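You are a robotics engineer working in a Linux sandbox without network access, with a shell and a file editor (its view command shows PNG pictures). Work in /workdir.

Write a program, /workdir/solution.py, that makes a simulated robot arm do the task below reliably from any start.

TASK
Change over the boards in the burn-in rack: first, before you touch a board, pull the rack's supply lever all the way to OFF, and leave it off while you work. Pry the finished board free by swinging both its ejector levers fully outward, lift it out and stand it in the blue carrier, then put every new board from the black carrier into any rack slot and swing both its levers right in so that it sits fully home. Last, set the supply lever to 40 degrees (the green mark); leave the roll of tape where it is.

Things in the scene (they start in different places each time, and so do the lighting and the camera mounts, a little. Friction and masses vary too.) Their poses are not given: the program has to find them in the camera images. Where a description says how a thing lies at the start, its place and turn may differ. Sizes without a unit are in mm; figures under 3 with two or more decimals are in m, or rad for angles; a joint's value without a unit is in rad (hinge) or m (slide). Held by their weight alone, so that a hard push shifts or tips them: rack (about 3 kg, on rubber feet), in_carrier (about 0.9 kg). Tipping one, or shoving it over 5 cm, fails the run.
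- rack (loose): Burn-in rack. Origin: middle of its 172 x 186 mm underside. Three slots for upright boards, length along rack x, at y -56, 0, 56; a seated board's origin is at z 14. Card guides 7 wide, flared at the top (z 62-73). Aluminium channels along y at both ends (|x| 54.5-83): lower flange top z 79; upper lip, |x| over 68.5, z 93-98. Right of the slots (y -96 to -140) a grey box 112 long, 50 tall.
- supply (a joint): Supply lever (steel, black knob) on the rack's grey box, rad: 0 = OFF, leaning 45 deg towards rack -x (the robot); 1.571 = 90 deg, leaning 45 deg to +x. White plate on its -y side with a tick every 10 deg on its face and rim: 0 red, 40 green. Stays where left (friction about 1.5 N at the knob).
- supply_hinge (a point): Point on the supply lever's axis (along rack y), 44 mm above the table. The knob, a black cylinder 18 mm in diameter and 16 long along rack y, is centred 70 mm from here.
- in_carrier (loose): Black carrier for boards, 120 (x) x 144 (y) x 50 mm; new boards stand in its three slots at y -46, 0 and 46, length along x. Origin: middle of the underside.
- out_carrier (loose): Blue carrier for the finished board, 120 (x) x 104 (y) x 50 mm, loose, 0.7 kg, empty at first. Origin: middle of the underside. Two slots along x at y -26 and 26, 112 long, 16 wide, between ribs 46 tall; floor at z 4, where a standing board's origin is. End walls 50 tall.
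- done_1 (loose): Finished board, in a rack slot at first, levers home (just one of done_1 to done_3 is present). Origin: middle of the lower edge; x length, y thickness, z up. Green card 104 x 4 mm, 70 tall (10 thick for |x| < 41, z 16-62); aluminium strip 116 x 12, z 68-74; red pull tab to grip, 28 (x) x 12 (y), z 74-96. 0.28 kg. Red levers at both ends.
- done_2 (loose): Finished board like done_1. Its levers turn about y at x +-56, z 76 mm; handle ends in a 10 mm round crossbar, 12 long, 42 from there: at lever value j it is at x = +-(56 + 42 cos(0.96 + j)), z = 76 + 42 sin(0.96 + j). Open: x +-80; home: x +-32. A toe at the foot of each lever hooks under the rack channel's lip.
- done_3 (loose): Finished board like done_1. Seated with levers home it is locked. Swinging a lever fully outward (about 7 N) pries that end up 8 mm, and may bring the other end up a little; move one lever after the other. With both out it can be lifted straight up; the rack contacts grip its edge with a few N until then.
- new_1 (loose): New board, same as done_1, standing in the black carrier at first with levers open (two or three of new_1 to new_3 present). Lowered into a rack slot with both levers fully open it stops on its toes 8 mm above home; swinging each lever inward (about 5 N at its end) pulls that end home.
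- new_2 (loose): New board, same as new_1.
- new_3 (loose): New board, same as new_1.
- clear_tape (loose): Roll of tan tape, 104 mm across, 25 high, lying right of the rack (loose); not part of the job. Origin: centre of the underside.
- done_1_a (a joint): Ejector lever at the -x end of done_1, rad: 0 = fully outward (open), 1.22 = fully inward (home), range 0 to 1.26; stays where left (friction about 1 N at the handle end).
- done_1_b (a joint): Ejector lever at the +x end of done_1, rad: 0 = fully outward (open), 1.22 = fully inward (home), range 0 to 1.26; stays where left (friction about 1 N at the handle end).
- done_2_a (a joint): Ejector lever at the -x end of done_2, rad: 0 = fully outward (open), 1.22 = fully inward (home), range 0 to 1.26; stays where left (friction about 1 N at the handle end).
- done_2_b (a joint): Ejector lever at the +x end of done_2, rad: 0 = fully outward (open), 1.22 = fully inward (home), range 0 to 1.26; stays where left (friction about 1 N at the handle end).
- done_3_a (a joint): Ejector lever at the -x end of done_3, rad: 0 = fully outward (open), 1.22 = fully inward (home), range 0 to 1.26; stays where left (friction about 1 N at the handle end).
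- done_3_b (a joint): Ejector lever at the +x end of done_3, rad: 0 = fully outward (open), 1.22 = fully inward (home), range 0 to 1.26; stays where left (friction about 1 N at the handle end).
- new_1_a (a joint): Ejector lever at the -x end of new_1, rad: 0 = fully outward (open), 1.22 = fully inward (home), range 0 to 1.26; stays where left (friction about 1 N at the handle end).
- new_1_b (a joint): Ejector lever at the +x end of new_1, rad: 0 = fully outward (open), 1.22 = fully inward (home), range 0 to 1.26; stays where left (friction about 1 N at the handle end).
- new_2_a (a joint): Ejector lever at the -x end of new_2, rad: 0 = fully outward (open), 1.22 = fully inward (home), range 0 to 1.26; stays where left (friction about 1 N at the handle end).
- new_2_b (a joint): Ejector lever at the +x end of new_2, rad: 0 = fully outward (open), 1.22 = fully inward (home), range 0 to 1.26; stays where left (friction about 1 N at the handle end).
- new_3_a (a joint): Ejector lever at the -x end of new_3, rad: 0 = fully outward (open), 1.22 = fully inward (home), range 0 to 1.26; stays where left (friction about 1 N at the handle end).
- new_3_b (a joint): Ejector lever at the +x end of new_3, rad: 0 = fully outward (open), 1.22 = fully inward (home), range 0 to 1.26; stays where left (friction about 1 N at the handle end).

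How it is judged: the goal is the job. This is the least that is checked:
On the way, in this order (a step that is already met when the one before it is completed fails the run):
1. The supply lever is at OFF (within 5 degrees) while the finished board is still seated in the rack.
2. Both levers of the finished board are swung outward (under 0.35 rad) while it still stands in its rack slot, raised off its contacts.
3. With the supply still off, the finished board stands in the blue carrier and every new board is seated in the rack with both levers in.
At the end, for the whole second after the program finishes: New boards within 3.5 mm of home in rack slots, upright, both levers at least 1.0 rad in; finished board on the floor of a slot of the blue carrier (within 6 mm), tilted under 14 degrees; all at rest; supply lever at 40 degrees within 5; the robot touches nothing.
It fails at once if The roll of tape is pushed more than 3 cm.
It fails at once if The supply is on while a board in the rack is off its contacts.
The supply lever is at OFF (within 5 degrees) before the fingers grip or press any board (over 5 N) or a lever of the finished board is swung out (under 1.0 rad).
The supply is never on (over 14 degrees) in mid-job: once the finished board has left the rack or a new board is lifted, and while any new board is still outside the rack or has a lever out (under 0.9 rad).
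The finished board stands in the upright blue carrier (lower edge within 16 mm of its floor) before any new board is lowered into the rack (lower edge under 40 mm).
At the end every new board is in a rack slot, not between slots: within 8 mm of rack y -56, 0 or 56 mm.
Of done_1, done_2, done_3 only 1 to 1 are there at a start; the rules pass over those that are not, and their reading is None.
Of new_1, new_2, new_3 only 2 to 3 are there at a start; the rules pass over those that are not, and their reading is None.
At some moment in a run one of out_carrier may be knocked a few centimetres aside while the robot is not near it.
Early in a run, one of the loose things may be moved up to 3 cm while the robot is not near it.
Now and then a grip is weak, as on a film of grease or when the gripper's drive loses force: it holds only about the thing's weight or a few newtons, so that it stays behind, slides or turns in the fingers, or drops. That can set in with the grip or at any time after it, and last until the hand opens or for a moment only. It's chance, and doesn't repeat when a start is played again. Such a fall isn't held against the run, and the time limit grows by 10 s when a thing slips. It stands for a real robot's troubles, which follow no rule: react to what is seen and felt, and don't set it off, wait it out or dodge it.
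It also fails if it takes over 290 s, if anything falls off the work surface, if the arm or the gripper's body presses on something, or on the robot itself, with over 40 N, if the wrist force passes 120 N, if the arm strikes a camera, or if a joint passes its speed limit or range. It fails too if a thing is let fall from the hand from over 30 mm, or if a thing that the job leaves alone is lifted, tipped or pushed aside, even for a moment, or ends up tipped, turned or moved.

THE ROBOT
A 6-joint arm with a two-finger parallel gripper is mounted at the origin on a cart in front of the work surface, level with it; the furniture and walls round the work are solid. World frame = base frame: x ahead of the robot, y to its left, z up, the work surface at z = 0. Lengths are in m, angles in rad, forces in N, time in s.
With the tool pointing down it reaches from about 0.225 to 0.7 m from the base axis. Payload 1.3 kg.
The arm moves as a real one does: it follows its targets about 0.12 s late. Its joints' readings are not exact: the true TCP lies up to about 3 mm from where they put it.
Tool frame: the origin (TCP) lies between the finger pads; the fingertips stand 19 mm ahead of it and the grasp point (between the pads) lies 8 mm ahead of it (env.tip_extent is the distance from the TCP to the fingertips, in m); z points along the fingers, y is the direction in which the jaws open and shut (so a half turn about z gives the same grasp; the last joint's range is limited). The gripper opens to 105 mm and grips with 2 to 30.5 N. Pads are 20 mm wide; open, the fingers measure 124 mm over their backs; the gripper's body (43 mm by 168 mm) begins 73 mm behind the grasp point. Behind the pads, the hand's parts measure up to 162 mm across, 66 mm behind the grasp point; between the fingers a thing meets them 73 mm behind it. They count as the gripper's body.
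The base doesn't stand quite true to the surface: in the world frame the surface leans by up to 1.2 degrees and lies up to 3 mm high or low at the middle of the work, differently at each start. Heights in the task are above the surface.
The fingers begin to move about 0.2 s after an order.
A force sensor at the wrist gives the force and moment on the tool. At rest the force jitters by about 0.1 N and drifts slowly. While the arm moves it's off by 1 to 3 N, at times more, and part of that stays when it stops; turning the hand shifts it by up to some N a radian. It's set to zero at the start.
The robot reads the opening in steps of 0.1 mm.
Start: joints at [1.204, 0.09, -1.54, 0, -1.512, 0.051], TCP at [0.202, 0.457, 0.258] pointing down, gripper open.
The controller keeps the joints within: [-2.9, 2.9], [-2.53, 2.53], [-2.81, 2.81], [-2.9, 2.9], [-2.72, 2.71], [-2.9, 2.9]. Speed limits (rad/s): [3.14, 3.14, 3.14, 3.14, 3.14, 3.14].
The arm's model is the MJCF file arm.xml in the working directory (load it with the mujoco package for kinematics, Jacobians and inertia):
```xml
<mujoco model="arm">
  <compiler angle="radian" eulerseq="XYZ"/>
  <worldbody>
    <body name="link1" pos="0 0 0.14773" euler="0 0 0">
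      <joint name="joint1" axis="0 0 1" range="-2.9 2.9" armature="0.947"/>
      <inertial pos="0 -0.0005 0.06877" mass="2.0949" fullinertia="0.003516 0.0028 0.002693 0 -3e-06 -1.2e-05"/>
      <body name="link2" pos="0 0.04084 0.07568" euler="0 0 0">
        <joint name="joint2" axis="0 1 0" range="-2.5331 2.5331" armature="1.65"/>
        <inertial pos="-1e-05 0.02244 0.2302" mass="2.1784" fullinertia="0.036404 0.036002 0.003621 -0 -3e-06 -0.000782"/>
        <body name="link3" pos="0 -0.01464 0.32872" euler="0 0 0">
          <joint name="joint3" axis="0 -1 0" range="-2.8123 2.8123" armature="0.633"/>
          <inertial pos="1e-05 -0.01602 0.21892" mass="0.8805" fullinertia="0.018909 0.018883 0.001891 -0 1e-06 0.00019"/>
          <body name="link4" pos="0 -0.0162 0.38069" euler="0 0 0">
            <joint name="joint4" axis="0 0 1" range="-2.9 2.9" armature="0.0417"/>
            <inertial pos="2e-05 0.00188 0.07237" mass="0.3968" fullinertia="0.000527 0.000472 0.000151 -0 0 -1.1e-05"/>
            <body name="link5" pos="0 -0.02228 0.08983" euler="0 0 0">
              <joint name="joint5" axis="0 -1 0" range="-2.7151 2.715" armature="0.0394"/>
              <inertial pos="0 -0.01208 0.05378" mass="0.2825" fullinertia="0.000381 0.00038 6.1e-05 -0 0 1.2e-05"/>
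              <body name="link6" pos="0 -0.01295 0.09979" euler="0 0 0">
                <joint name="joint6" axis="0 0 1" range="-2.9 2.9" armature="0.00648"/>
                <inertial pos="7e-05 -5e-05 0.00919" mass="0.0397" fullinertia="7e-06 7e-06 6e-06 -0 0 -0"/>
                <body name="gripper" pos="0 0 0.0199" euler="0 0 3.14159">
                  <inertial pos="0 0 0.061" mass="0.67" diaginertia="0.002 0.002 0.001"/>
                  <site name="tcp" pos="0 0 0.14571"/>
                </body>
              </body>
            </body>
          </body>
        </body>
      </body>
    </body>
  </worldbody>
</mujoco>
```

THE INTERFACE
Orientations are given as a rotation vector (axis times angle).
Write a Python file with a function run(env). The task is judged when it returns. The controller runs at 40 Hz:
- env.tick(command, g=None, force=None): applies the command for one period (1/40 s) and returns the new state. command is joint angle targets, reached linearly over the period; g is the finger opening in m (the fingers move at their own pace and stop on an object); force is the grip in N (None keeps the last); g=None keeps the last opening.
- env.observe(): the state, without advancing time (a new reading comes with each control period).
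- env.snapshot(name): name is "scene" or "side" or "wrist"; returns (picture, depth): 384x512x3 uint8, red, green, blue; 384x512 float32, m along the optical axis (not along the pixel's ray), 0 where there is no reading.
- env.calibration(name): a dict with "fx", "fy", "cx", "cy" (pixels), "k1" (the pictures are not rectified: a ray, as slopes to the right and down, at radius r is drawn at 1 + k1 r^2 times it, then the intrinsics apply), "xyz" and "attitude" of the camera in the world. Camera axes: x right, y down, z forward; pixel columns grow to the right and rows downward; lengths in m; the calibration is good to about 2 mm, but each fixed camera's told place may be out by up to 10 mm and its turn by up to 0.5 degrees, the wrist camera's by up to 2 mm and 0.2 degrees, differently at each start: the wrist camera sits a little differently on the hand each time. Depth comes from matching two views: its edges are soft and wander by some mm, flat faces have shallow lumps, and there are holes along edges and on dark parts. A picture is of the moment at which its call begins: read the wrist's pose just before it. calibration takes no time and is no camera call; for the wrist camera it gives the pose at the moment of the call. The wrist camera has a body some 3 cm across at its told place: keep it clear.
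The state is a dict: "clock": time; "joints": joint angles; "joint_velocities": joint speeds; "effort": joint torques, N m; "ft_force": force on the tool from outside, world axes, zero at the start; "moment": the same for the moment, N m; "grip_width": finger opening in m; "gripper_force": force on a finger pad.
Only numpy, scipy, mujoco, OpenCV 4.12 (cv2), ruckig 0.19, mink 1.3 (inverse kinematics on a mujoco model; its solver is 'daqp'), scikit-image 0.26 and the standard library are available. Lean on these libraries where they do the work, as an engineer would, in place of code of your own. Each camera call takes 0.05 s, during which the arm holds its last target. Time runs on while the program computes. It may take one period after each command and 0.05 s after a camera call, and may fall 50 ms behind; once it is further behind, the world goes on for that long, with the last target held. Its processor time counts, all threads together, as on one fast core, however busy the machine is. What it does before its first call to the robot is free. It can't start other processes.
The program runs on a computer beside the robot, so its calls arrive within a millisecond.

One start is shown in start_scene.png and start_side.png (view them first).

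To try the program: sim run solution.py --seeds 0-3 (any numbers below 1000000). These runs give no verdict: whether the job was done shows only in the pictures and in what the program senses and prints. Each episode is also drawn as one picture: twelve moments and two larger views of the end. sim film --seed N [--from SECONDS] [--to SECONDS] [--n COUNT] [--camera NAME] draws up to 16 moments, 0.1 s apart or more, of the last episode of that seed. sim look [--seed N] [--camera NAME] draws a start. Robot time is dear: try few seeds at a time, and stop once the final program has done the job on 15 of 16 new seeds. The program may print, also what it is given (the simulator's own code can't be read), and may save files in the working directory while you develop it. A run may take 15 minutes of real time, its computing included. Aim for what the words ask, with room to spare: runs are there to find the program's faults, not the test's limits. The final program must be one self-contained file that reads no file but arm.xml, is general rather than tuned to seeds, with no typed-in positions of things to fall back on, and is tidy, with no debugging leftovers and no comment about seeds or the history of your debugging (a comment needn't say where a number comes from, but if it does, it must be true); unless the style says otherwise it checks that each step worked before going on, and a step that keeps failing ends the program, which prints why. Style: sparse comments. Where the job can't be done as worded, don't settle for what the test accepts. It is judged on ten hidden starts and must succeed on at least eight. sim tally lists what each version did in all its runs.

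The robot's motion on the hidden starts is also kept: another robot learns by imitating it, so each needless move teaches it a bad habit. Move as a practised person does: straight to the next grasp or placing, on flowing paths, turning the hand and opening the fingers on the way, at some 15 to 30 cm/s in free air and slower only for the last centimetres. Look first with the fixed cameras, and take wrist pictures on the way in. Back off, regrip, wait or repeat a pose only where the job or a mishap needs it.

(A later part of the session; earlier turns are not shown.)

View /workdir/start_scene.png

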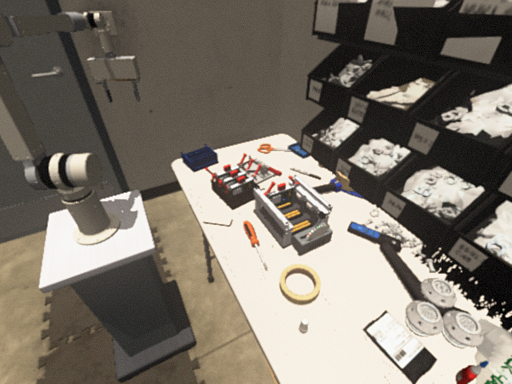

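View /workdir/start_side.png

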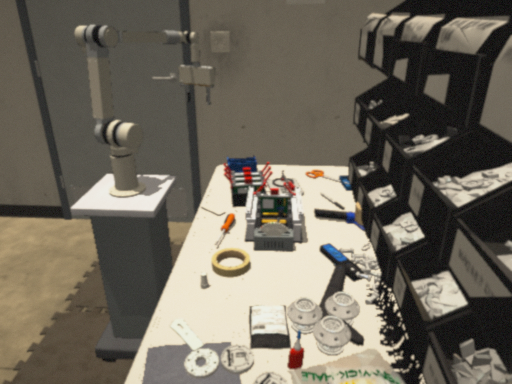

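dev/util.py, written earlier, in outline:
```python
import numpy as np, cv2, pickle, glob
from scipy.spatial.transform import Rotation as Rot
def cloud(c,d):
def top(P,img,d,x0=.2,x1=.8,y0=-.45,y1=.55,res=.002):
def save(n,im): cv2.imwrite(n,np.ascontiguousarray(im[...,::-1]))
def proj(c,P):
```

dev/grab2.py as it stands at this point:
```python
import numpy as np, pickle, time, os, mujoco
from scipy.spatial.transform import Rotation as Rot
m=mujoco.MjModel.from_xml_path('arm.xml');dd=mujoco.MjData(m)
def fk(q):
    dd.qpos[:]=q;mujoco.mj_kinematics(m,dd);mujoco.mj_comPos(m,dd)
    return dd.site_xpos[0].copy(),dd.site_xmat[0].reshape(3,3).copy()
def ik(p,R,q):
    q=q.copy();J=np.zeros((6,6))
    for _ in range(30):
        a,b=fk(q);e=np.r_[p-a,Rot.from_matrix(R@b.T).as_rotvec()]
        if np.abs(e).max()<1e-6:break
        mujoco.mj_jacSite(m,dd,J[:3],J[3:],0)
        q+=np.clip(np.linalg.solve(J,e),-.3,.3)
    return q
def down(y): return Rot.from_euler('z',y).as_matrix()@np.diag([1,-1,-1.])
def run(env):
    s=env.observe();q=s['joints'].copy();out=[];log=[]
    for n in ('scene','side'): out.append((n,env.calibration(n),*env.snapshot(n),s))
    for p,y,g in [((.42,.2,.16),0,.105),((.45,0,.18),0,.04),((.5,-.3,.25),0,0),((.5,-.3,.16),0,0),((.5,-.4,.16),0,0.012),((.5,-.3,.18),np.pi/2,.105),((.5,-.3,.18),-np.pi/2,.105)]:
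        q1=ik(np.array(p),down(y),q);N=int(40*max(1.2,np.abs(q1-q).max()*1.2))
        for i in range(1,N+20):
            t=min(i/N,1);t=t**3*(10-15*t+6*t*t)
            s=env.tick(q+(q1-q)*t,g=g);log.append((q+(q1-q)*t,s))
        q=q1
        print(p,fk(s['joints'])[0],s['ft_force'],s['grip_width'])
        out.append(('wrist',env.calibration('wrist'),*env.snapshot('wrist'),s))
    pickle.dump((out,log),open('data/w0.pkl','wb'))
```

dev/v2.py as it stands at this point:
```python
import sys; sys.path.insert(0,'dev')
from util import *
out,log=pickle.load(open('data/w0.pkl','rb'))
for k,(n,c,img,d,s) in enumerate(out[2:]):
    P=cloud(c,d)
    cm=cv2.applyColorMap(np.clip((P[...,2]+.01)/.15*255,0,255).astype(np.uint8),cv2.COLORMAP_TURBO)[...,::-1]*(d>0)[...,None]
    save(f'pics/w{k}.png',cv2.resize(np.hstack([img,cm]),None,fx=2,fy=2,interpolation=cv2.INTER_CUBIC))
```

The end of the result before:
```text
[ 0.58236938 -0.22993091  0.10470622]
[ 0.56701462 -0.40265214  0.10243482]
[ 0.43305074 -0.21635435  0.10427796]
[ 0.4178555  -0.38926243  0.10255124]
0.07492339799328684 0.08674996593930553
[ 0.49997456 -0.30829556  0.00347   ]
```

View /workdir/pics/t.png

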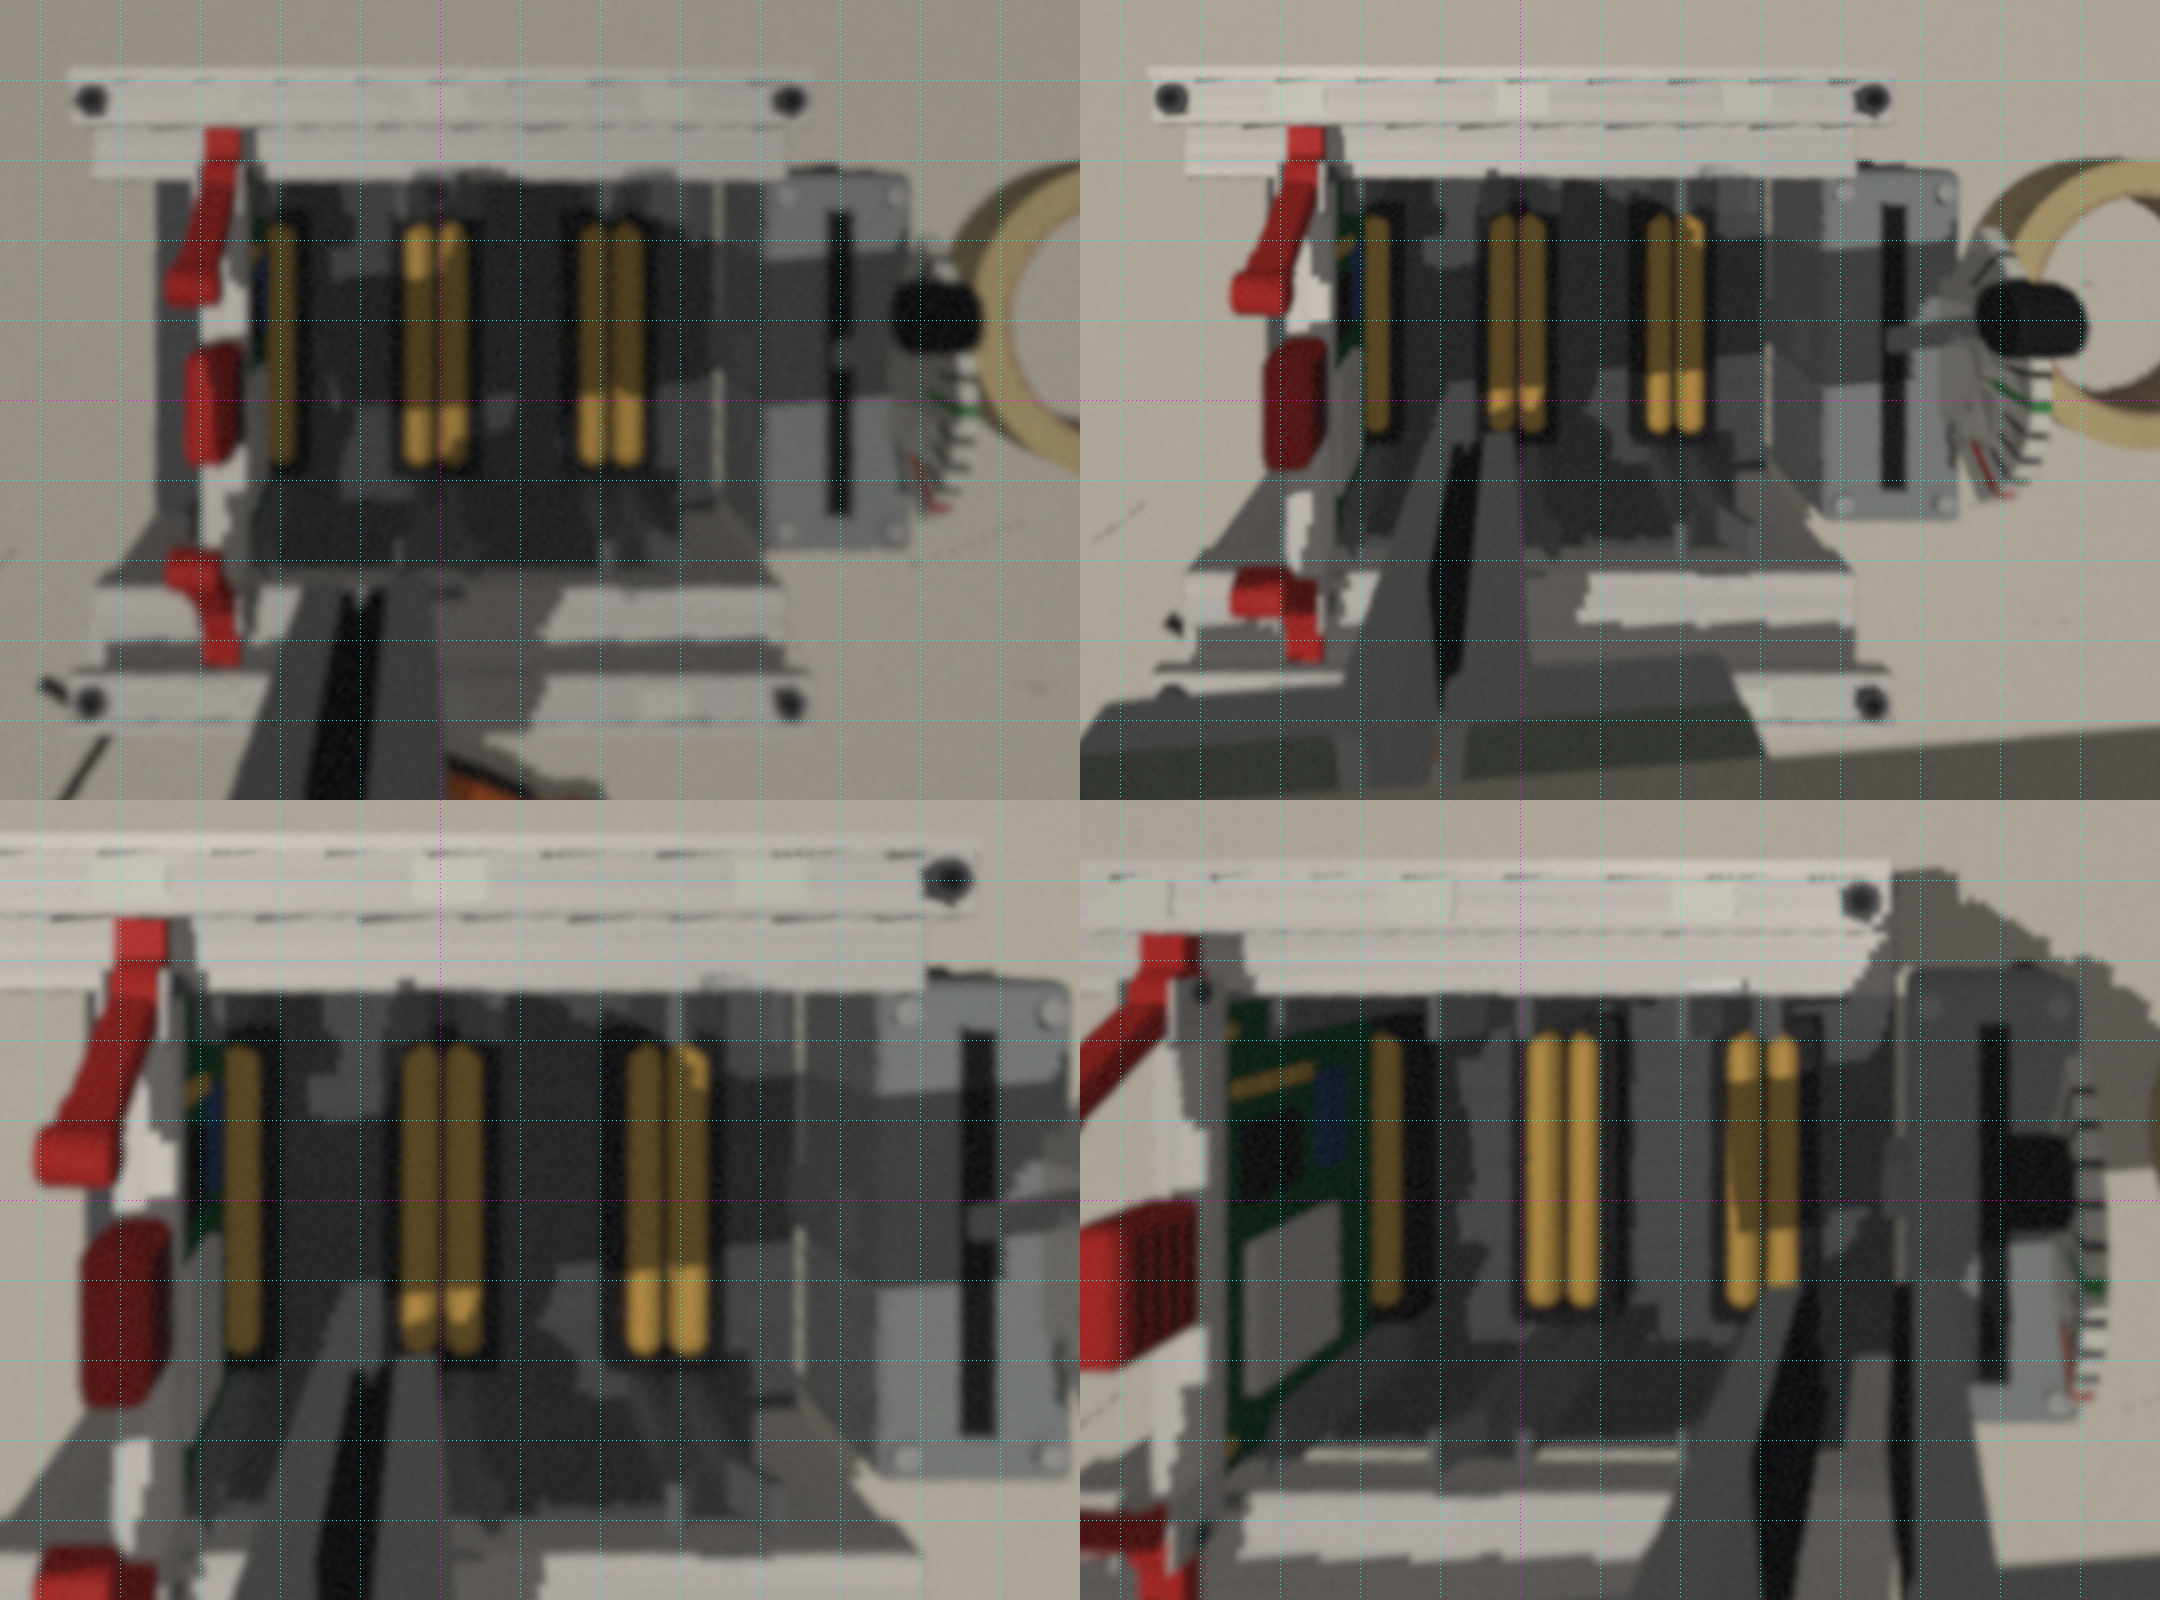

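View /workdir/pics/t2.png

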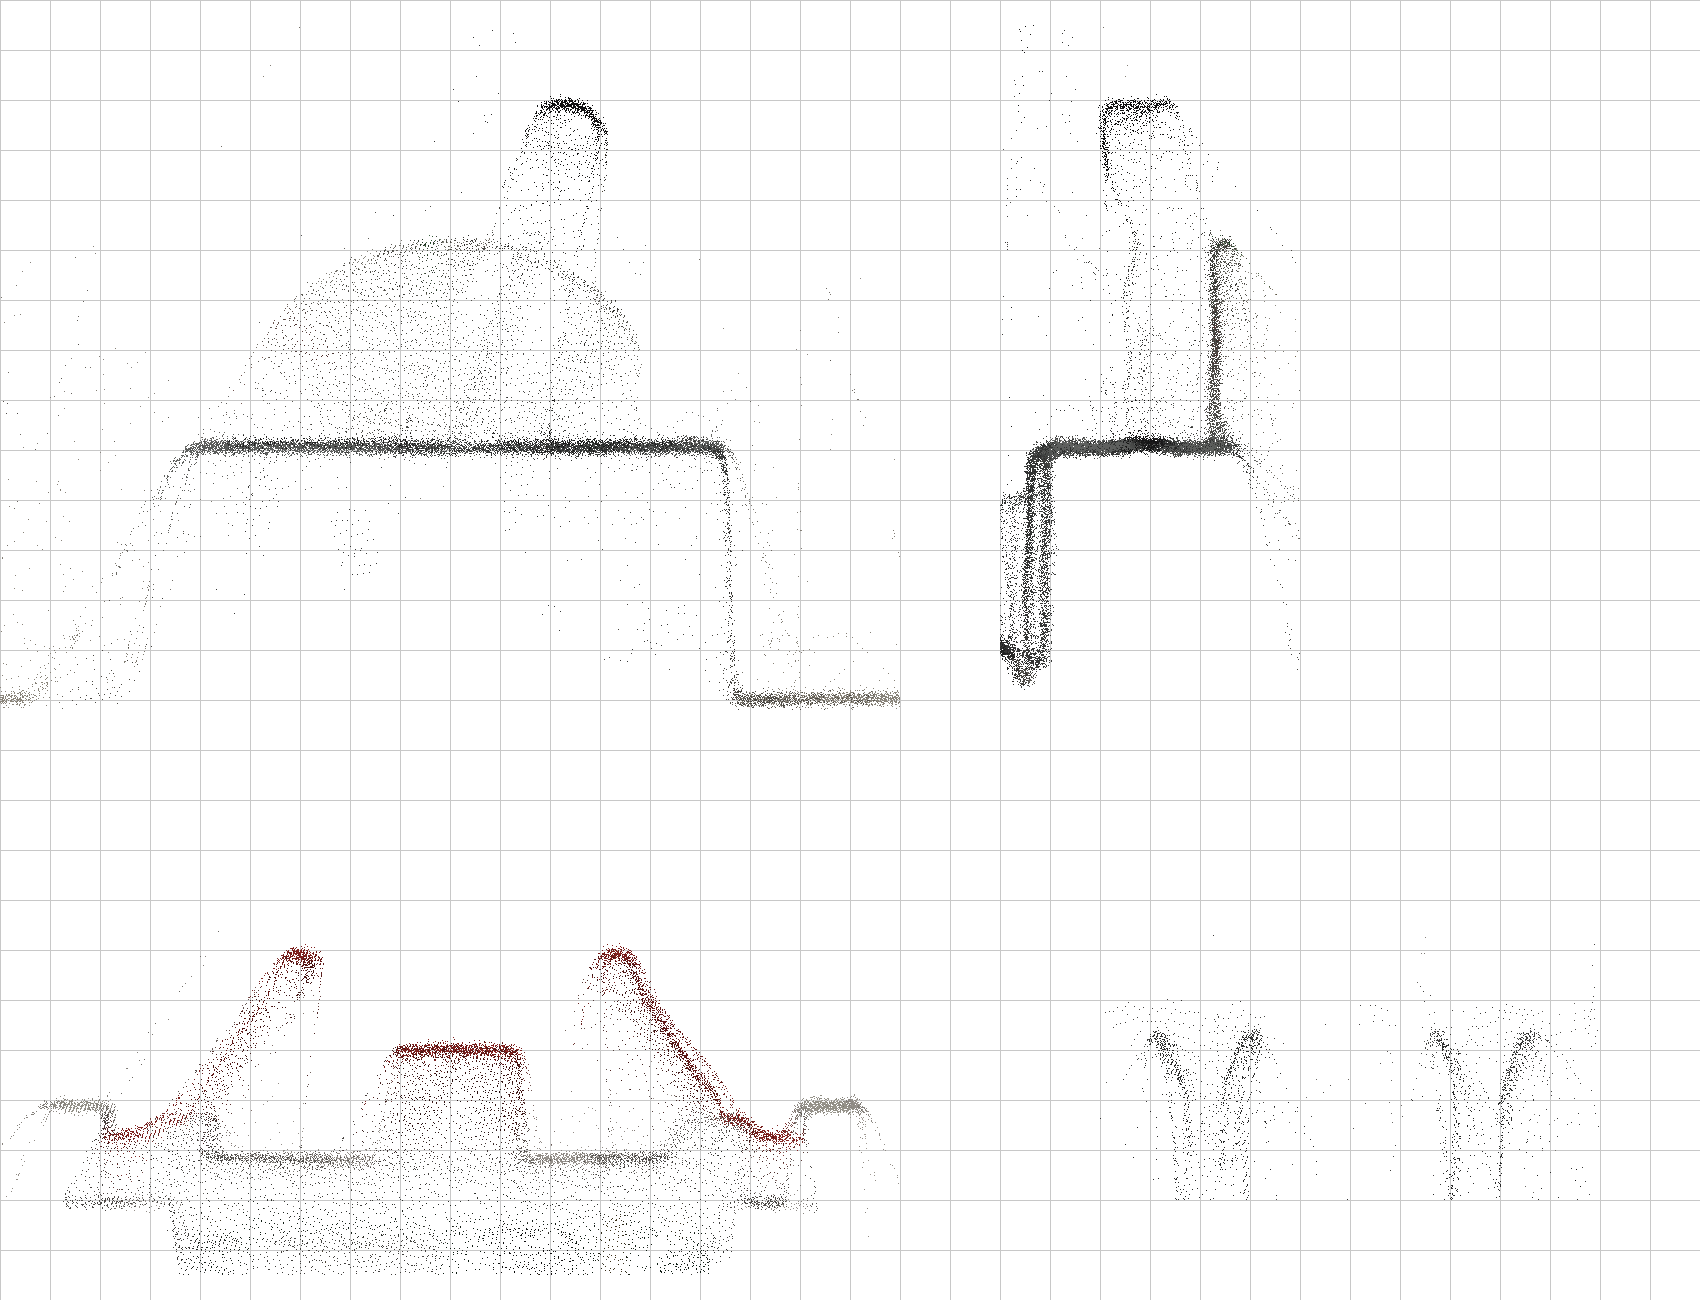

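```bash
cd /workdir; cat > dev/v5.py <<'E'
import sys; sys.path.insert(0,'dev')
from util import *
from grab2 import fk
for f in sorted(glob.glob('data/g*')):
    D=pickle.load(open(f,'rb'));c,img,d=D['wrist'];p,R=fk(D['s']['joints']);P=((cloud(c,d)-p)@R)[d>0]*1000
    x,y,z=P.T;o=[]
    for s in (-1,1):
        pad=(abs(s*y-52.5)<4.5)&(z>-22)&(z<5)&(abs(x)<5)
        face=(s*y>55)&(s*y<61)&(z>-45)&(z<5)&(x>5)&(x<14)
        step=(s*y>51)&(s*y<57)&(abs(z+27)<4)&(abs(x)<5)
        o+=[np.median(y[pad]),pad.sum(),np.median(x[face]),face.sum(),np.median(z[step])]
    print(np.round(o,2), np.round((o[0]+o[5])/2,2))
E
python dev/v5.py
```

```text
[-52.91 450.     7.74 858.   -27.44  51.89 273.     7.88 886.   -27.11] -0.51
[ -55.09  504.      7.87 1132.    -26.31   50.09  323.      8.16  502.
  -27.42] -2.5
[ -53.47  427.      9.06 1017.    -27.62   51.19  310.      9.13  645.
  -27.61] -1.14
[-53.44 520.     7.46 925.   -26.47  51.63 282.     7.37 739.   -26.56] -0.91
```

```bash
cd /workdir; cat > solution.py <<'E'
"""Change over the boards of a burn-in rack.

Frames are 4x4 matrices. A hand pose is six numbers: the TCP's place, and a rotation vector
that is zero when the tool points down with its jaws along y.
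"""
from collections import namedtuple

import cv2
import mink
import mujoco
import numpy as np
from ruckig import InputParameter, Ruckig, Trajectory
from scipy.optimize import least_squares
from scipy.spatial.transform import Rotation

MM = 0.001
DT = 1 / 40
DOWN = np.diag([1.0, -1.0, -1.0])

# Hand
TIP = 19 * MM
FINGER_HALF = 9 * MM
JAWS_OPEN = 36 * MM
GRIP_FORCE = 30.0
FAST, NEAR, PUSH, CREEP = 0.30, 0.12, 0.06, 0.015

# Rack
RACK_SLOTS = (-56 * MM, 0.0, 56 * MM)
HOME_Z, RAISED_Z, LIP_Z = 14 * MM, 22 * MM, 98 * MM
SCREWS = np.array([(x, y, 99.0) for x in (-75.5, 75.5) for y in (-87.0, 87.0)]) * MM
HINGE_Z, KNOB_Y, KNOB_ARM, KNOB_R = 44 * MM, -118 * MM, 70 * MM, 9 * MM
SUPPLY_ON = np.radians(40)

# Boards and carriers
TAB_TOP, STRIP_TOP, GRIP_Z = 96 * MM, 74 * MM, 63 * MM
PIVOT_X, PIVOT_Z, LEVER_ARM, BAR_R = 56 * MM, 76 * MM, 42 * MM, 5 * MM
LEVER_ZERO, LEVER_HOME = 0.96, 1.22
FLOOR_Z, OUT_SLOT_Y = 4 * MM, 26 * MM
CARRY_Z = 140 * MM

# Outlines seen from above: (centre x, centre y, half length, half width, weight), in mm.
RACK_SHAPE = [(0, 0, 105, 115, -0.5), (0, 0, 54, 115, 0), (69, 0, 15, 93, 1), (-69, 0, 15, 93, 1)]
IN_SHAPE = [(0, 0, 100, 100, -0.3), (0, 0, 62, 72, 1)]
OUT_SHAPE = [(0, 0, 80, 72, -1), (0, 0, 60, 38, 1), (57, 0, 5, 52, 1), (-57, 0, 5, 52, 1)]
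OUT_WALLS = [(x, 0, 2, 52) for x in (-58, 58)] + [(0, y, 58, 1.5) for y in (-35.5, -16.5, 16.5, 35.5)]
OUT_RIBS = [(0, 0, 80, 72, -0.3)] + [(x, y, a + 1.5, b + 1.5, 1) for x, y, a, b in OUT_WALLS]

Leg = namedtuple("Leg", "poses speed blend jaws", defaults=(0.0, None))
Board = namedtuple("Board", "frame levers")


class Failure(Exception):
    pass


# ---------------------------------------------------------------- geometry

def frame(xyz=(0, 0, 0), rotvec=(0, 0, 0)):
    f = np.eye(4)
    f[:3, :3] = Rotation.from_rotvec(rotvec).as_matrix()
    f[:3, 3] = xyz
    return f


def flat(x=0.0, y=0.0, z=0.0, yaw=0.0):
    return frame((x, y, z), (0, 0, yaw))


def carry(f, points):
    return points @ f[:3, :3].T + f[:3, 3]


def within(f, other):
    return np.linalg.inv(f) @ other


def yaw_of(f):
    return np.arctan2(f[1, 0], f[0, 0])


def as_pose(f):
    return np.r_[f[:3, 3], Rotation.from_matrix(f[:3, :3]).as_rotvec()]


def tips(f, x, y, z):
    """Hand pose square to frame f, with the fingertips at (x, y, z) in it."""
    return as_pose(f @ flat(x, y, z + TIP))


def crossbar(angle):
    """Distance of a lever's crossbar from the board's middle, and its height on the board."""
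    return (PIVOT_X + LEVER_ARM * np.cos(LEVER_ZERO + angle),
            PIVOT_Z + LEVER_ARM * np.sin(LEVER_ZERO + angle))


def knob(angle):
    return KNOB_ARM * np.sin(angle - np.pi / 4), HINGE_Z + KNOB_ARM * np.cos(angle - np.pi / 4)


# ---------------------------------------------------------------- motion

def leg_steps(start, leg):
    """Pose increments, one per tick, along a leg from rest to rest."""
    poses = np.vstack([start, leg.poses])
    step = np.diff(poses, axis=0)
    size = np.maximum(np.linalg.norm(step[:, :3], axis=1), 0.2 * np.linalg.norm(step[:, 3:], axis=1))
    along = np.r_[0, np.cumsum(size + 1e-7)]
    limits, timing = InputParameter(1), Trajectory(1)
    limits.current_position, limits.target_position = [0.0], [along[-1]]
    limits.max_velocity, limits.max_acceleration, limits.max_jerk = [leg.speed], [0.9], [7.0]
    Ruckig(1).calculate(limits, timing)
    times = np.linspace(0, timing.duration, int(timing.duration / DT) + 2)
    done = np.array([timing.at_time(t)[0][0] for t in times])
    return np.diff([np.interp(done, along, c) for c in poses.T]).T, done


def plan(start, legs):
    """Overlap the legs by their blend distances. Returns the poses and each leg's first tick."""
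    steps, firsts, last, before = np.zeros((0, 6)), [], start, None
    for leg in legs:
        new, done = leg_steps(last, leg)
        overlap = 0
        if before is not None:
            blend, past = before
            overlap = min(np.sum(past[-1] - past < blend), np.sum(done < blend)) - 1
            overlap = int(np.clip(overlap, 0, min(len(new), len(past) - 1) * 0.75))
        firsts.append(len(steps) - overlap)
        steps = np.vstack([steps, np.zeros((len(new) - overlap, 6))])
        steps[firsts[-1]:] += new
        last, before = np.atleast_2d(leg.poses)[-1], (leg.blend, done)
    return start + np.cumsum(steps, axis=0), firsts


class Arm:
    def __init__(self, env):
        self.env = env
        model = mujoco.MjModel.from_xml_path("arm.xml")
        self.command, self.sensed = mink.Configuration(model), mink.Configuration(model)
        self.task = mink.FrameTask("tcp", "site", position_cost=1.0, orientation_cost=0.3)
        self.state = env.observe()
        self.command.update(self.state["joints"])
        self.target = as_pose(self.hand())
        self.forces = [self.state["ft_force"]]
        self.zero = np.zeros(3)
        self.jaws = None

    def hand(self):
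        """The hand's frame as the joints read, with z pointing away from the fingertips."""
        self.sensed.update(self.env.observe()["joints"])
        f = self.sensed.get_transform_frame_to_world("tcp", "site").as_matrix()
        f[:3, :3] = f[:3, :3] @ DOWN
        return f

    def tick(self, pose):
        f = frame(pose[:3], pose[3:])
        f[:3, :3] = f[:3, :3] @ DOWN
        self.task.set_target(mink.SE3.from_matrix(f))
        for _ in range(2):
            velocity = mink.solve_ik(self.command, [self.task], DT, "daqp", damping=1e-6)
            self.command.integrate_inplace(velocity, DT)
        self.target = pose
        self.state = self.env.tick(self.command.q, g=self.jaws, force=GRIP_FORCE)
        self.forces.append(self.state["ft_force"])

    def wait(self, seconds):
        for _ in range(round(seconds / DT)):
            self.tick(self.target)

    def move(self, *legs, until=None):
        """Follow the legs; stop where the hand is, and return True, once until() holds."""
        poses, firsts = plan(self.target, legs)
        orders = {first: leg.jaws for first, leg in zip(firsts, legs) if leg.jaws is not None}
        for i, pose in enumerate(poses):
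            self.jaws = orders.get(i, self.jaws)
            self.tick(pose)
            if until and until():
                self.tick(as_pose(self.hand()))
                return True
        return False

    def tare(self):
        self.zero = np.mean(self.forces[-4:], axis=0)

    def force(self):
        return np.mean(self.forces[-2:], axis=0) - self.zero

    def width(self):
        return self.state["grip_width"]


# ---------------------------------------------------------------- vision

class Camera:
    def __init__(self, env, name):
        self.env, self.name = env, name
        c = env.calibration(name)
        self.matrix = np.array([[c["fx"], 0, c["cx"]], [0, c["fy"], c["cy"]], [0, 0, 1]])
        self.lens = np.array([c["k1"], 0, 0, 0])
        pixels = np.mgrid[:512, :384].T.reshape(-1, 1, 2).astype(np.float32)
        slopes = cv2.undistortPoints(pixels, self.matrix, self.lens).reshape(384, 512, 2)
        self.rays = np.dstack([slopes, np.ones((384, 512), np.float32)])
        self.correction = np.eye(4)

    def look(self):
        c = self.env.calibration(self.name)
        return View(self, frame(c["xyz"], c["attitude"]) @ self.correction, *self.env.snapshot(self.name))


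class View:
    def __init__(self, camera, place, picture, depth):
        self.camera, self.place, self.picture = camera, place, picture
        self.cloud = camera.rays * depth[..., None]
        self.valid = depth > 0
        r, g, b = cv2.split(picture.astype(np.float32))
        self.grey = (r + g + b) / 3
        self.red = (r > 2.0 * g) & (r > 2.0 * b) & (r > 35)
        self.blue = (b > 1.5 * r) & (b > 1.15 * g) & (b > r + 12)

    def points(self, f, mask=True):
        """The depth points under mask, in frame f."""
        return carry(within(f, self.place).astype(np.float32), self.cloud[self.valid & mask])

    def pixels(self, f, points):
        p = carry(within(self.place, f), points)
        return cv2.projectPoints(p, np.zeros(3), np.zeros(3), self.camera.matrix, self.camera.lens)[0][:, 0]

    def onto(self, f, pixel, z):
        """Where a pixel's ray meets the plane at height z of frame f."""
        slope = cv2.undistortPoints(np.float64([[pixel]]), self.camera.matrix, self.camera.lens)[0, 0]
        eye = within(f, self.place)
        ray = eye[:3, :3] @ np.r_[slope, 1]
        return eye[:3, 3] + ray * (z - eye[2, 3]) / ray[2]


def band(points, low, high):
    return points[(points[:, 2] > low) & (points[:, 2] < high)]


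def around(points, x, y, half_x, half_y):
    return points[(abs(points[:, 0] - x) < half_x) & (abs(points[:, 1] - y) < half_y)]


def find_table(view):
    sparse = np.zeros_like(view.valid)
    sparse[::3, ::3] = True
    p = band(view.points(np.eye(4), sparse), -0.04, 0.04)
    p = p[np.hypot(p[:, 0], p[:, 1]) < 0.85]
    p = p[p[:, 0] > 0.25]
    rows, fit = np.c_[p[:, :2], np.ones(len(p))], np.array([0, 0, np.median(p[:, 2])])
    for tolerance in (12, 8, 5, 3, 2, 2):
        near = abs(rows @ fit - p[:, 2]) < tolerance * MM
        fit = np.linalg.lstsq(rows[near], p[near, 2], rcond=None)[0]
    return frame((0, 0, fit[2]), (fit[1], -fit[0], 0))


def match(points, shape, yaws, cell):
    """Planar frame at which the shape covers the points best."""
    if len(points) < 20:
        return None
    half = int(max(shape[0][2:4]) * MM / cell) + 1
    u, v = np.mgrid[-half:half + 1, -half:half + 1] * cell / MM
    kernel = np.zeros(u.shape, np.float32)
    for x, y, a, b, weight in shape:
        kernel[(abs(u - x) <= a) & (abs(v - y) <= b)] = weight
    best, found = -np.inf, None
    for yaw in yaws:
        turn = flat(yaw=yaw)
        cells = np.rint(points[:, :2] @ turn[:2, :2] / cell).astype(int)
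        corner = cells.min(axis=0)
        grid = np.zeros(cells.max(axis=0) - corner + 1, np.float32)
        grid[tuple((cells - corner).T)] = 1
        score = cv2.filter2D(grid, -1, kernel, borderType=cv2.BORDER_CONSTANT)
        peak = np.unravel_index(score.argmax(), score.shape)
        if score[peak] > best:
            best, found = score[peak], turn @ flat(*(corner + peak) * cell)
    return found


def turns(limit, step):
    return np.radians(np.arange(-limit, limit + 0.1, step))


def survey(view):
    """Rough frames of the rack, the black carrier and the blue carrier."""
    table = find_table(view)

    def reachable(mask, low, high):
        p = band(view.points(table, mask), low, high)
        return p[(np.hypot(p[:, 0], p[:, 1]) < 0.8) & (p[:, 0] > 0.2)]

    def without(p, f, half_x, half_y):
        q = carry(np.linalg.inv(f), p)
        return p[(abs(q[:, 0]) > half_x) | (abs(q[:, 1]) > half_y)]

    rack = match(reachable(~view.red, 0.065, 0.11), RACK_SHAPE, turns(40, 4), 5 * MM)
    blue = match(reachable(view.blue, 0.018, 0.065), OUT_SHAPE, turns(44, 4), 5 * MM)
    if rack is None or blue is None:
        raise Failure("the scene camera does not show the rack and the blue carrier")
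    rest = without(reachable(~view.blue, 0.035, 0.12), rack @ flat(y=-0.025), 0.11, 0.14)
    black = match(without(rest, blue, 0.065, 0.06), IN_SHAPE, turns(30, 6), 6 * MM)
    if black is None:
        raise Failure("the scene camera does not show the black carrier")
    return [flat(*f[:2, 3], yaw=yaw_of(f)) for f in (rack, black, blue)]


def hand_eye_correction(view, hand, width):
    """Shift of the wrist camera that puts the open fingers where they are known to be."""
    x, y, z = view.points(hand).T
    beside = abs(y) - width / 2
    pads = (abs(beside) < 4.5 * MM) & (abs(x) < 5 * MM) & (z > -5 * MM) & (z < 22 * MM)
    edges = (beside > 2 * MM) & (beside < 9 * MM) & (abs(x - FINGER_HALF) < 4 * MM) & (abs(z - 0.02) < 0.025)
    seen = [np.median(x[edges]) - FINGER_HALF, np.mean([np.median(y[pads & (y * s > 0)]) for s in (-1, 1)]), 0]
    return frame(-within(view.place, hand)[:3, :3] @ seen)


def find_screw(view, rack, screw):
    """Centre, in the rack's frame, of the dark screw head near its expected place."""
    centre, edge = view.pixels(rack, np.array([screw, screw + (0, 3.5 * MM, 0)]))
    radius = np.linalg.norm(edge - centre)
    reach = int(3 * radius)
    u, v = np.rint(centre).astype(int)
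    if not (reach <= u < 512 - reach and reach <= v < 384 - reach):
        return None
    patch = np.log(view.grey[v - reach:v + reach + 1, u - reach:u + reach + 1] + 5)
    disc = cv2.getStructuringElement(cv2.MORPH_ELLIPSE, (2 * int(1.3 * radius) + 1,) * 2)
    dark = cv2.morphologyEx(patch, cv2.MORPH_BLACKHAT, disc)
    rows, columns = np.mgrid[-reach:reach + 1, -reach:reach + 1]
    blurred = cv2.GaussianBlur(dark, (0, 0), radius / 2) * (np.hypot(rows, columns) < 1.7 * radius)
    peak = blurred.argmax()
    if blurred.flat[peak] < 0.4:
        return None
    near = np.hypot(rows - rows.flat[peak], columns - columns.flat[peak]) < 1.3 * radius
    weight = np.clip(dark - 0.5 * blurred.flat[peak], 0, None) * near
    pixel = u + np.average(columns, weights=weight), v + np.average(rows, weights=weight)
    head = np.zeros_like(view.valid)
    head[v - reach:v + reach + 1, u - reach:u + reach + 1] = near
    heights = view.points(rack, head)[:, 2]
    if len(heights) < 3 or abs(np.median(heights) - screw[2]) > 8 * MM:
        return None
    return view.onto(rack, pixel, screw[2])


def find_rack(view, guess, turn):
    """The rack's frame from its channels, refined on the screws at their ends."""
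    p = band(around(view.points(guess, ~view.red), 0, 0, 0.14, 0.15), 0.072, 0.106)
    rough = match(p[::2], RACK_SHAPE, turns(turn, 1.5), 2.5 * MM)
    if rough is None:
        return None
    p = carry(np.linalg.inv(rough), p)
    lips = band(p[(abs(abs(p[:, 0]) - 76 * MM) < 5 * MM) & (abs(p[:, 1]) < 0.08)], 0.089, 0.106)
    if len(lips) < 50:
        return None
    rack = guess @ rough @ flat(z=np.median(lips[:, 2]) - LIP_Z)
    pairs = [(s, seen) for s in SCREWS if (seen := find_screw(view, rack, s)) is not None]
    while len(pairs) >= 2:
        model, seen = np.array(pairs).transpose(1, 0, 2)
        yaw = Rotation.align_vectors(np.r_[seen - seen.mean(0), [[0, 0, 1]]],
                                     np.r_[model - model.mean(0), [[0, 0, 1]]])[0].as_rotvec()[2]
        fit = flat(*(seen - carry(flat(yaw=yaw), model)).mean(0), yaw=yaw)
        errors = np.linalg.norm(carry(fit, model) - seen, axis=1)
        if errors.max() < 1.5 * MM:
            return rack @ fit
        pairs.pop(errors.argmax())
    return None


def find_out_carrier(view, guess):
    p = band(around(view.points(guess, view.blue), 0, 0, 0.16, 0.16), 0.034, 0.058)
    rough = match(p, OUT_RIBS, turns(30, 3), 2.5 * MM)
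    if rough is None:
        return None
    p = around(carry(np.linalg.inv(rough), p), 0, 0, 0.066, 0.058)[::2]
    walls = np.array(OUT_WALLS) * MM
    lines = np.clip(walls[:, 2:] - 2 * MM, 0, None)

    def gaps(v):
        q = (p[:, :2] - v[:2]) @ flat(yaw=v[2])[:2, :2]
        return np.linalg.norm(np.clip(abs(q[:, None] - walls[:, :2]) - lines, 0, None), axis=2).min(axis=1)

    if len(p) < 100:
        return None
    fit = least_squares(gaps, np.zeros(3), loss="soft_l1", f_scale=2 * MM, x_scale=(1, 1, 15), max_nfev=8)
    return guess @ rough @ flat(*fit.x[:2], yaw=fit.x[2]) if np.median(fit.fun) < 2.5 * MM else None


def supply_angle(view, rack):
    p = around(view.points(rack, view.grey < 60), 0, KNOB_Y, 0.07, 6 * MM)
    p = band(p, 0.08, 0.128)
    if len(p) < 15:
        return None
    angles = np.radians(np.arange(-8, 98, 0.25))
    x, z = knob(angles[:, None])
    gap = np.hypot(p[:, 0] - x, p[:, 2] - z) - KNOB_R
    score = np.exp(-(gap / (1.5 * MM)) ** 2).sum(axis=1)
    return angles[score.argmax()] if score.max() > 10 else None


def find_tabs(view, f, half_x, half_y):
    """Centres of the tops of the pull tabs standing in a region of frame f."""
    count, labels, stats, _ = cv2.connectedComponentsWithStats(view.red.astype(np.uint8))
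    tabs = []
    for label in range(1, count):
        if stats[label, cv2.CC_STAT_AREA] < 120:
            continue
        p = band(view.points(f, labels == label), 0.06, 0.14)
        if len(p) < 80:
            continue
        top = np.percentile(p[:, 2], 80)
        face = band(p, top - 2 * MM, top + 2 * MM)
        low, high = np.percentile(face[:, :2], (2, 98), axis=0)
        x, y = (low + high) / 2
        size = np.sort(cv2.minAreaRect(face[:, :2].astype(np.float32))[1])
        if size[0] > 7 * MM and 21 * MM < size[1] < 36 * MM and abs(x) < half_x and abs(y) < half_y:
            tabs.append(np.array([x, y, np.median(face[:, 2])]))
    return tabs


def read_board(view, f, tab):
    """Frame and lever angles (None where hidden) of the upright board with this tab."""
    here = f @ flat(*tab[:2], tab[2] - TAB_TOP)
    p = band(around(view.points(here), 0, 0, 0.06, 0.06), STRIP_TOP - 3 * MM, STRIP_TOP + 3 * MM)
    yaws = turns(45, 1.5)
    across = p[:, 1] * np.cos(yaws[:, None]) - p[:, 0] * np.sin(yaws[:, None])
    here = here @ flat(yaw=yaws[np.exp(-(across / (6 * MM)) ** 2).sum(axis=1).argmax()])
    red = band(around(view.points(here, view.red), 0, 0, 0.095, 0.016), PIVOT_Z + 0.01, 0.135)
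    bars = {}
    for side in (-1, 1):
        p = red[red[:, 0] * side > 22 * MM]
        if len(p) > 20 and (top := np.percentile(p[:, 2], 95)) > 0.107:
            bars[side] = np.median(band(p, top - 3 * MM, top + 3 * MM), axis=0)
    if len(bars) == 2:
        x, y, _ = bars[1] - bars[-1]
        here = here @ flat(yaw=np.arctan2(y, x))
    levers = {side: np.arccos(np.clip((abs(bars[side][0]) - PIVOT_X) / LEVER_ARM, -1, 1)) - LEVER_ZERO
              if side in bars else None for side in (-1, 1)}
    return Board(here, levers)


def find_boards(view, f, half_x, half_y):
    return [read_board(view, f, tab) for tab in find_tabs(view, f, half_x, half_y)]


# ---------------------------------------------------------------- the job

class Job:
    def __init__(self, env):
        self.arm = Arm(env)
        self.scene, self.wrist = Camera(env, "scene"), Camera(env, "wrist")
        self.rack, self.black, self.blue = survey(self.scene.look())
        hand = self.arm.hand()
        self.wrist.correction = hand_eye_correction(self.wrist.look(), hand, self.arm.width())

    def look(self):
        self.arm.wait(0.05)
        view = self.wrist.look()
        return view

    def here(self, f):
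        return carry(np.linalg.inv(f), self.arm.target[:3]) - (0, 0, TIP)

    def first_look(self):
        arm = self.arm
        arm.move(Leg(tips(self.rack, -0.02, -0.07, 0.19), FAST, jaws=0.0))
        view = self.look()
        table = find_table(view)
        self.rack, self.black, self.blue = (table @ f for f in (self.rack, self.black, self.blue))
        self.rack = find_rack(view, self.rack, 9)
        tabs = find_tabs(view, self.rack, 0.01, 0.07)
        print("tabs", tabs)
        return supply_angle(view, self.rack), min(RACK_SLOTS, key=lambda y: abs(y - tabs[0][1]))

    def push(self, f, path, side, limit, over):
        arm = self.arm
        direction = f[:3, 0] * side
        poses = np.array([tips(f, *p) for p in path])
        arm.move(Leg(poses, PUSH, 4 * MM), Leg(tips(f, *(path[-1] + (side * over, 0, 0))), CREEP),
                 until=lambda: -arm.force() @ direction > limit)

    def swing_supply(self, start, goal):
        arm, side = self.arm, np.sign(goal - start)
        x, z = knob(np.linspace(start, goal - side * 0.06, 12))
        path = np.c_[x - side * (KNOB_R + FINGER_HALF), np.full(12, KNOB_Y + MM), z - 4 * MM]
        entry = path[0] - (side * 6 * MM, 0, 0)
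        arm.move(Leg(tips(self.rack, *entry[:2], 0.14), FAST, 0.02), Leg(tips(self.rack, *entry), NEAR))
        arm.tare()
        self.push(self.rack, path, side, 7, 4.2 * MM if goal else 6 * MM)
        arm.wait(0.15)
        x, y, z = self.here(self.rack)
        return [Leg(tips(self.rack, x - side * 4 * MM, y, z + 4 * MM), NEAR, 4 * MM),
                Leg(tips(self.rack, x - side * 4 * MM, y, 0.145), FAST, 0.015)]

    def swing_lever(self, slot, end, start, goal, lead):
        arm = self.arm
        side = end * np.sign(start - goal)
        angles = np.linspace(start, goal + np.sign(start - goal) * 0.12, 14)
        x, z = crossbar(angles)
        z = z + np.interp(angles, (0, LEVER_HOME), (RAISED_Z, HOME_Z))
        path = np.c_[end * x - side * (BAR_R + FINGER_HALF), np.full(14, slot), z - 5 * MM]
        entry = path[0] - (side * 5 * MM, 0, 0)
        arm.move(*lead, Leg(tips(self.rack, *entry[:2], 0.147), FAST, 0.008), Leg(tips(self.rack, *entry), NEAR))
        arm.tare()
        self.push(self.rack, path, side, 16, 6 * MM)
        arm.wait(0.15)
        x, y, z = self.here(self.rack)
        return [Leg(tips(self.rack, x - side * 5 * MM, y, z + 3 * MM), NEAR, 4 * MM),
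                Leg(tips(self.rack, x - side * 6 * MM, y, 0.147), FAST, 0.008)]

    def pick(self, board):
        arm, f = self.arm, board.frame
        arm.move(Leg(tips(f, 0, 0, 0.11), FAST, 0.01, JAWS_OPEN), Leg(tips(f, 0, 0, GRIP_Z), NEAR))
        arm.jaws = 0.0
        arm.wait(0.6)
        arm.tare()
        print("grip", arm.width(), arm.state["gripper_force"])
        self.wrist.look()

    def lower(self, f, y, z, lead=()):
        arm = self.arm
        arm.tare()
        hit = arm.move(*lead, Leg(tips(f, 0, y, z + 0.075 + GRIP_Z), NEAR, 0.008), Leg(tips(f, 0, y, z + GRIP_Z + 4 * MM), 0.08, 3 * MM),
                       Leg(tips(f, 0, y, z + GRIP_Z - 3 * MM), CREEP), until=lambda: arm.force()[2] > 10)
        print("lower", hit, (self.here(f) - (0, y, z + GRIP_Z)) / MM, arm.force())
        arm.jaws = JAWS_OPEN
        arm.wait(0.4)

    def run(self):
        arm = self.arm
        angle, slot = self.first_look()
        print("supply", np.degrees(angle), slot)
        lead = self.swing_supply(angle, 0.0)
        arm.move(*lead, Leg(tips(self.rack, -0.02, slot - 0.01, 0.16), FAST))
        view = self.look()
        print("supply", np.degrees(supply_angle(view, self.rack)), self.show(view, self.rack))
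        lead = self.swing_lever(slot, 1, LEVER_HOME, 0.0, [])
        lead = self.swing_lever(slot, -1, LEVER_HOME, 0.0, lead)
        arm.move(*lead, Leg(tips(self.rack, -0.03, slot, 0.165), FAST, jaws=JAWS_OPEN))
        view = self.look()
        board, = self.show(view, self.rack)
        self.pick(board)
        arm.move(Leg(tips(board.frame, 0, 0, GRIP_Z + 0.02), PUSH, 0.005),
                 Leg(tips(self.rack, 0, slot, CARRY_Z + GRIP_Z), FAST, 0.02),
                 Leg(tips(self.blue, 0, OUT_SLOT_Y, CARRY_Z + GRIP_Z), FAST, 0.03),
                 Leg(tips(self.blue, 0, OUT_SLOT_Y, 0.1 + GRIP_Z), FAST))
        blue = find_out_carrier(self.look(), self.blue)
        print("blue", as_pose(within(self.blue, blue)))
        self.blue = blue
        self.lower(blue, OUT_SLOT_Y, FLOOR_Z)
        arm.move(Leg(tips(blue, 0, OUT_SLOT_Y, 0.15), FAST))
        self.show(self.look(), blue)
        for slot in RACK_SLOTS:
            arm.move(Leg(tips(self.black, -0.025, 0, 0.17), FAST, jaws=JAWS_OPEN))
            boards = self.show(self.look(), self.black)
            if not boards:
                break
            board = min(boards, key=lambda b: b.frame[1, 3])
            self.pick(board)
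            arm.move(Leg(tips(board.frame, 0, 0, CARRY_Z + GRIP_Z), FAST, 0.02),
                     Leg(tips(self.rack, 0, slot, CARRY_Z + GRIP_Z), FAST, 0.02),
                     Leg(tips(self.rack, 0, slot, 0.12 + GRIP_Z), FAST))
            rack = find_rack(self.look(), self.rack, 0)
            if rack is not None:
                print("rack", as_pose(within(self.rack, rack)) / MM)
                self.rack = rack
            self.lower(self.rack, slot, RAISED_Z)
            lead = [Leg(tips(self.rack, 0, slot, 0.147), FAST, 0.01), Leg(tips(self.rack, 0.04, slot, 0.15), FAST, 0.02, 0.0)]
            lead = self.swing_lever(slot, 1, 0.0, LEVER_HOME, lead)
            lead = self.swing_lever(slot, -1, 0.0, LEVER_HOME, lead)
            arm.move(*lead)
            self.show(self.look(), self.rack)
        arm.move(Leg(tips(self.rack, -0.07, -0.08, 0.16), FAST, jaws=0.0))
        lead = self.swing_supply(0.0, SUPPLY_ON)
        arm.move(*lead)
        print("supply", np.degrees(supply_angle(self.look(), self.rack)))

    def show(self, view, f):
        boards = find_boards(view, f, 0.05, 0.1)
        for b in boards:
            print("  board", self.arm.state["clock"], (as_pose(within(f, b.frame)) / MM).round(1), b.levers)
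        return boards


def run(env):
    try:
        Job(env).run()
    except Failure as why:
        print("Stopped:", why)
E
cat > dev/t1.py <<'E'
import sys,time; sys.path[:0]=['dev','.']
from util import *
import solution as S
class Env:
    def __init__(s,c,img,d): s.c,s.i,s.d=c,img,d
    def calibration(s,n): return s.c
    def snapshot(s,n): return s.i,s.d
def view(c,img,d): return S.Camera(Env(c,img,d),'x').look()
np.set_printoptions(suppress=True,precision=1,linewidth=150)
P=lambda f: None if f is None else S.as_pose(f)*[1e3,1e3,1e3,57.3,57.3,57.3]
if __name__=='__main__':
  for f in sorted(glob.glob('data/g*')):
    D=pickle.load(open(f,'rb'));v=view(*D['scene']);t=time.time();r=S.survey(v);print([P(x)[[0,1,5]] for x in r],time.time()-t)
  out,log=pickle.load(open('data/w0.pkl','rb'))
  rack,black,blue=S.survey(view(*out[0][1:4]));T=S.find_table(view(*out[4][1:4]))
  for o in out[2:]:
    v=view(*o[1:4]);t=time.time();r=S.find_rack(v,T@rack,9);t1=time.time()
    print(P(r),t1-t, r is not None and S.supply_angle(v,r)*57.3,P(S.find_out_carrier(v,T@blue)))
    t=time.time()
    for b in S.find_boards(v,T,1,1): print('   ',P(b.frame),b.levers)
    print(time.time()-t)
E
python dev/t1.py
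```

```text
[array([ 494.2, -315.2,   -4. ]), array([448.2,  41.1,   6. ]), array([580., 225.,   0.])] 0.07095861434936523
[array([ 576.5, -221.9,    8. ]), array([445. ,  15.8, -12. ]), array([492.7, 202.4, -28. ])] 0.057819366455078125
[array([ 549.2, -327.5,    4. ]), array([440.3, -58.3,  -6. ]), array([459. , 196.7, -32. ])] 0.058496952056884766
[array([ 506.9, -205.9,   -4. ]), array([444.,  42.,   0.]), array([365.7, 266.7,  -8. ])] 0.05452466011047363
None 0.006174564361572266 False [577.  242.   10.4   0.7   0.    4.2]
    [453.6  37.3   9.9   0.7   0.    5.2] {-1: np.float32(0.05589515), 1: np.float32(0.11727327)}
    [449.8  82.5  10.6   0.7   0.    3.6] {-1: np.float32(0.094365895), 1: np.float32(0.08038026)}
0.023072242736816406
None 0.016009807586669922 False [579.8 189.4   9.7   0.7   0.    4.3]
    [455.1 -11.1   9.9   0.7   0.    3.9] {-1: np.float32(0.06734556), 1: np.float32(0.06353897)}
    [452.4  34.7  10.5   0.7   0.    3.8] {-1: np.float32(0.06216532), 1: np.float32(0.07868177)}
    [448.5  79.7  10.9   0.7   0.    3. ] {-1: None, 1: np.float32(0.063757956)}
0.034544944763183594
[ 499.9 -308.3    4.     0.7    0.1   -5.1] 0.0369868278503418 65.0047879905288 None
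    [ 505.9 -253.5   17.9    0.7    0.1   -5.1] {-1: np.float32(1.2156997), 1: np.float32(1.2188282)}
0.012369155883789062
[ 500.  -308.6    4.     0.7    0.1   -5. ] 0.035994768142700195 64.50475115983242 None
    [ 505.8 -253.7   18.1    0.7    0.1   -5.6] {-1: np.float32(1.2418699), 1: np.float32(1.2066216)}
0.012035369873046875
[ 499.7 -308.4    4.4    0.7    0.1   -5.2] 0.031928300857543945 63.25465908309148 None
    [ 505.9 -254.7   18.1    0.7    0.1   -8. ] {-1: np.float32(1.2283657), 1: np.float32(1.2325344)}
0.011017084121704102
Traceback (most recent call last):
  File "/workdir/dev/t1.py", line 18, in <module>
    print(P(r),t1-t, r is not None and S.supply_angle(v,r)*57.3,P(S.find_out_carrier(v,T@blue)))
                                       ~~~~~~~~~~~~~~~~~~~^~~~~
TypeError: unsupported operand type(s) for *: 'NoneType' and 'float'
```

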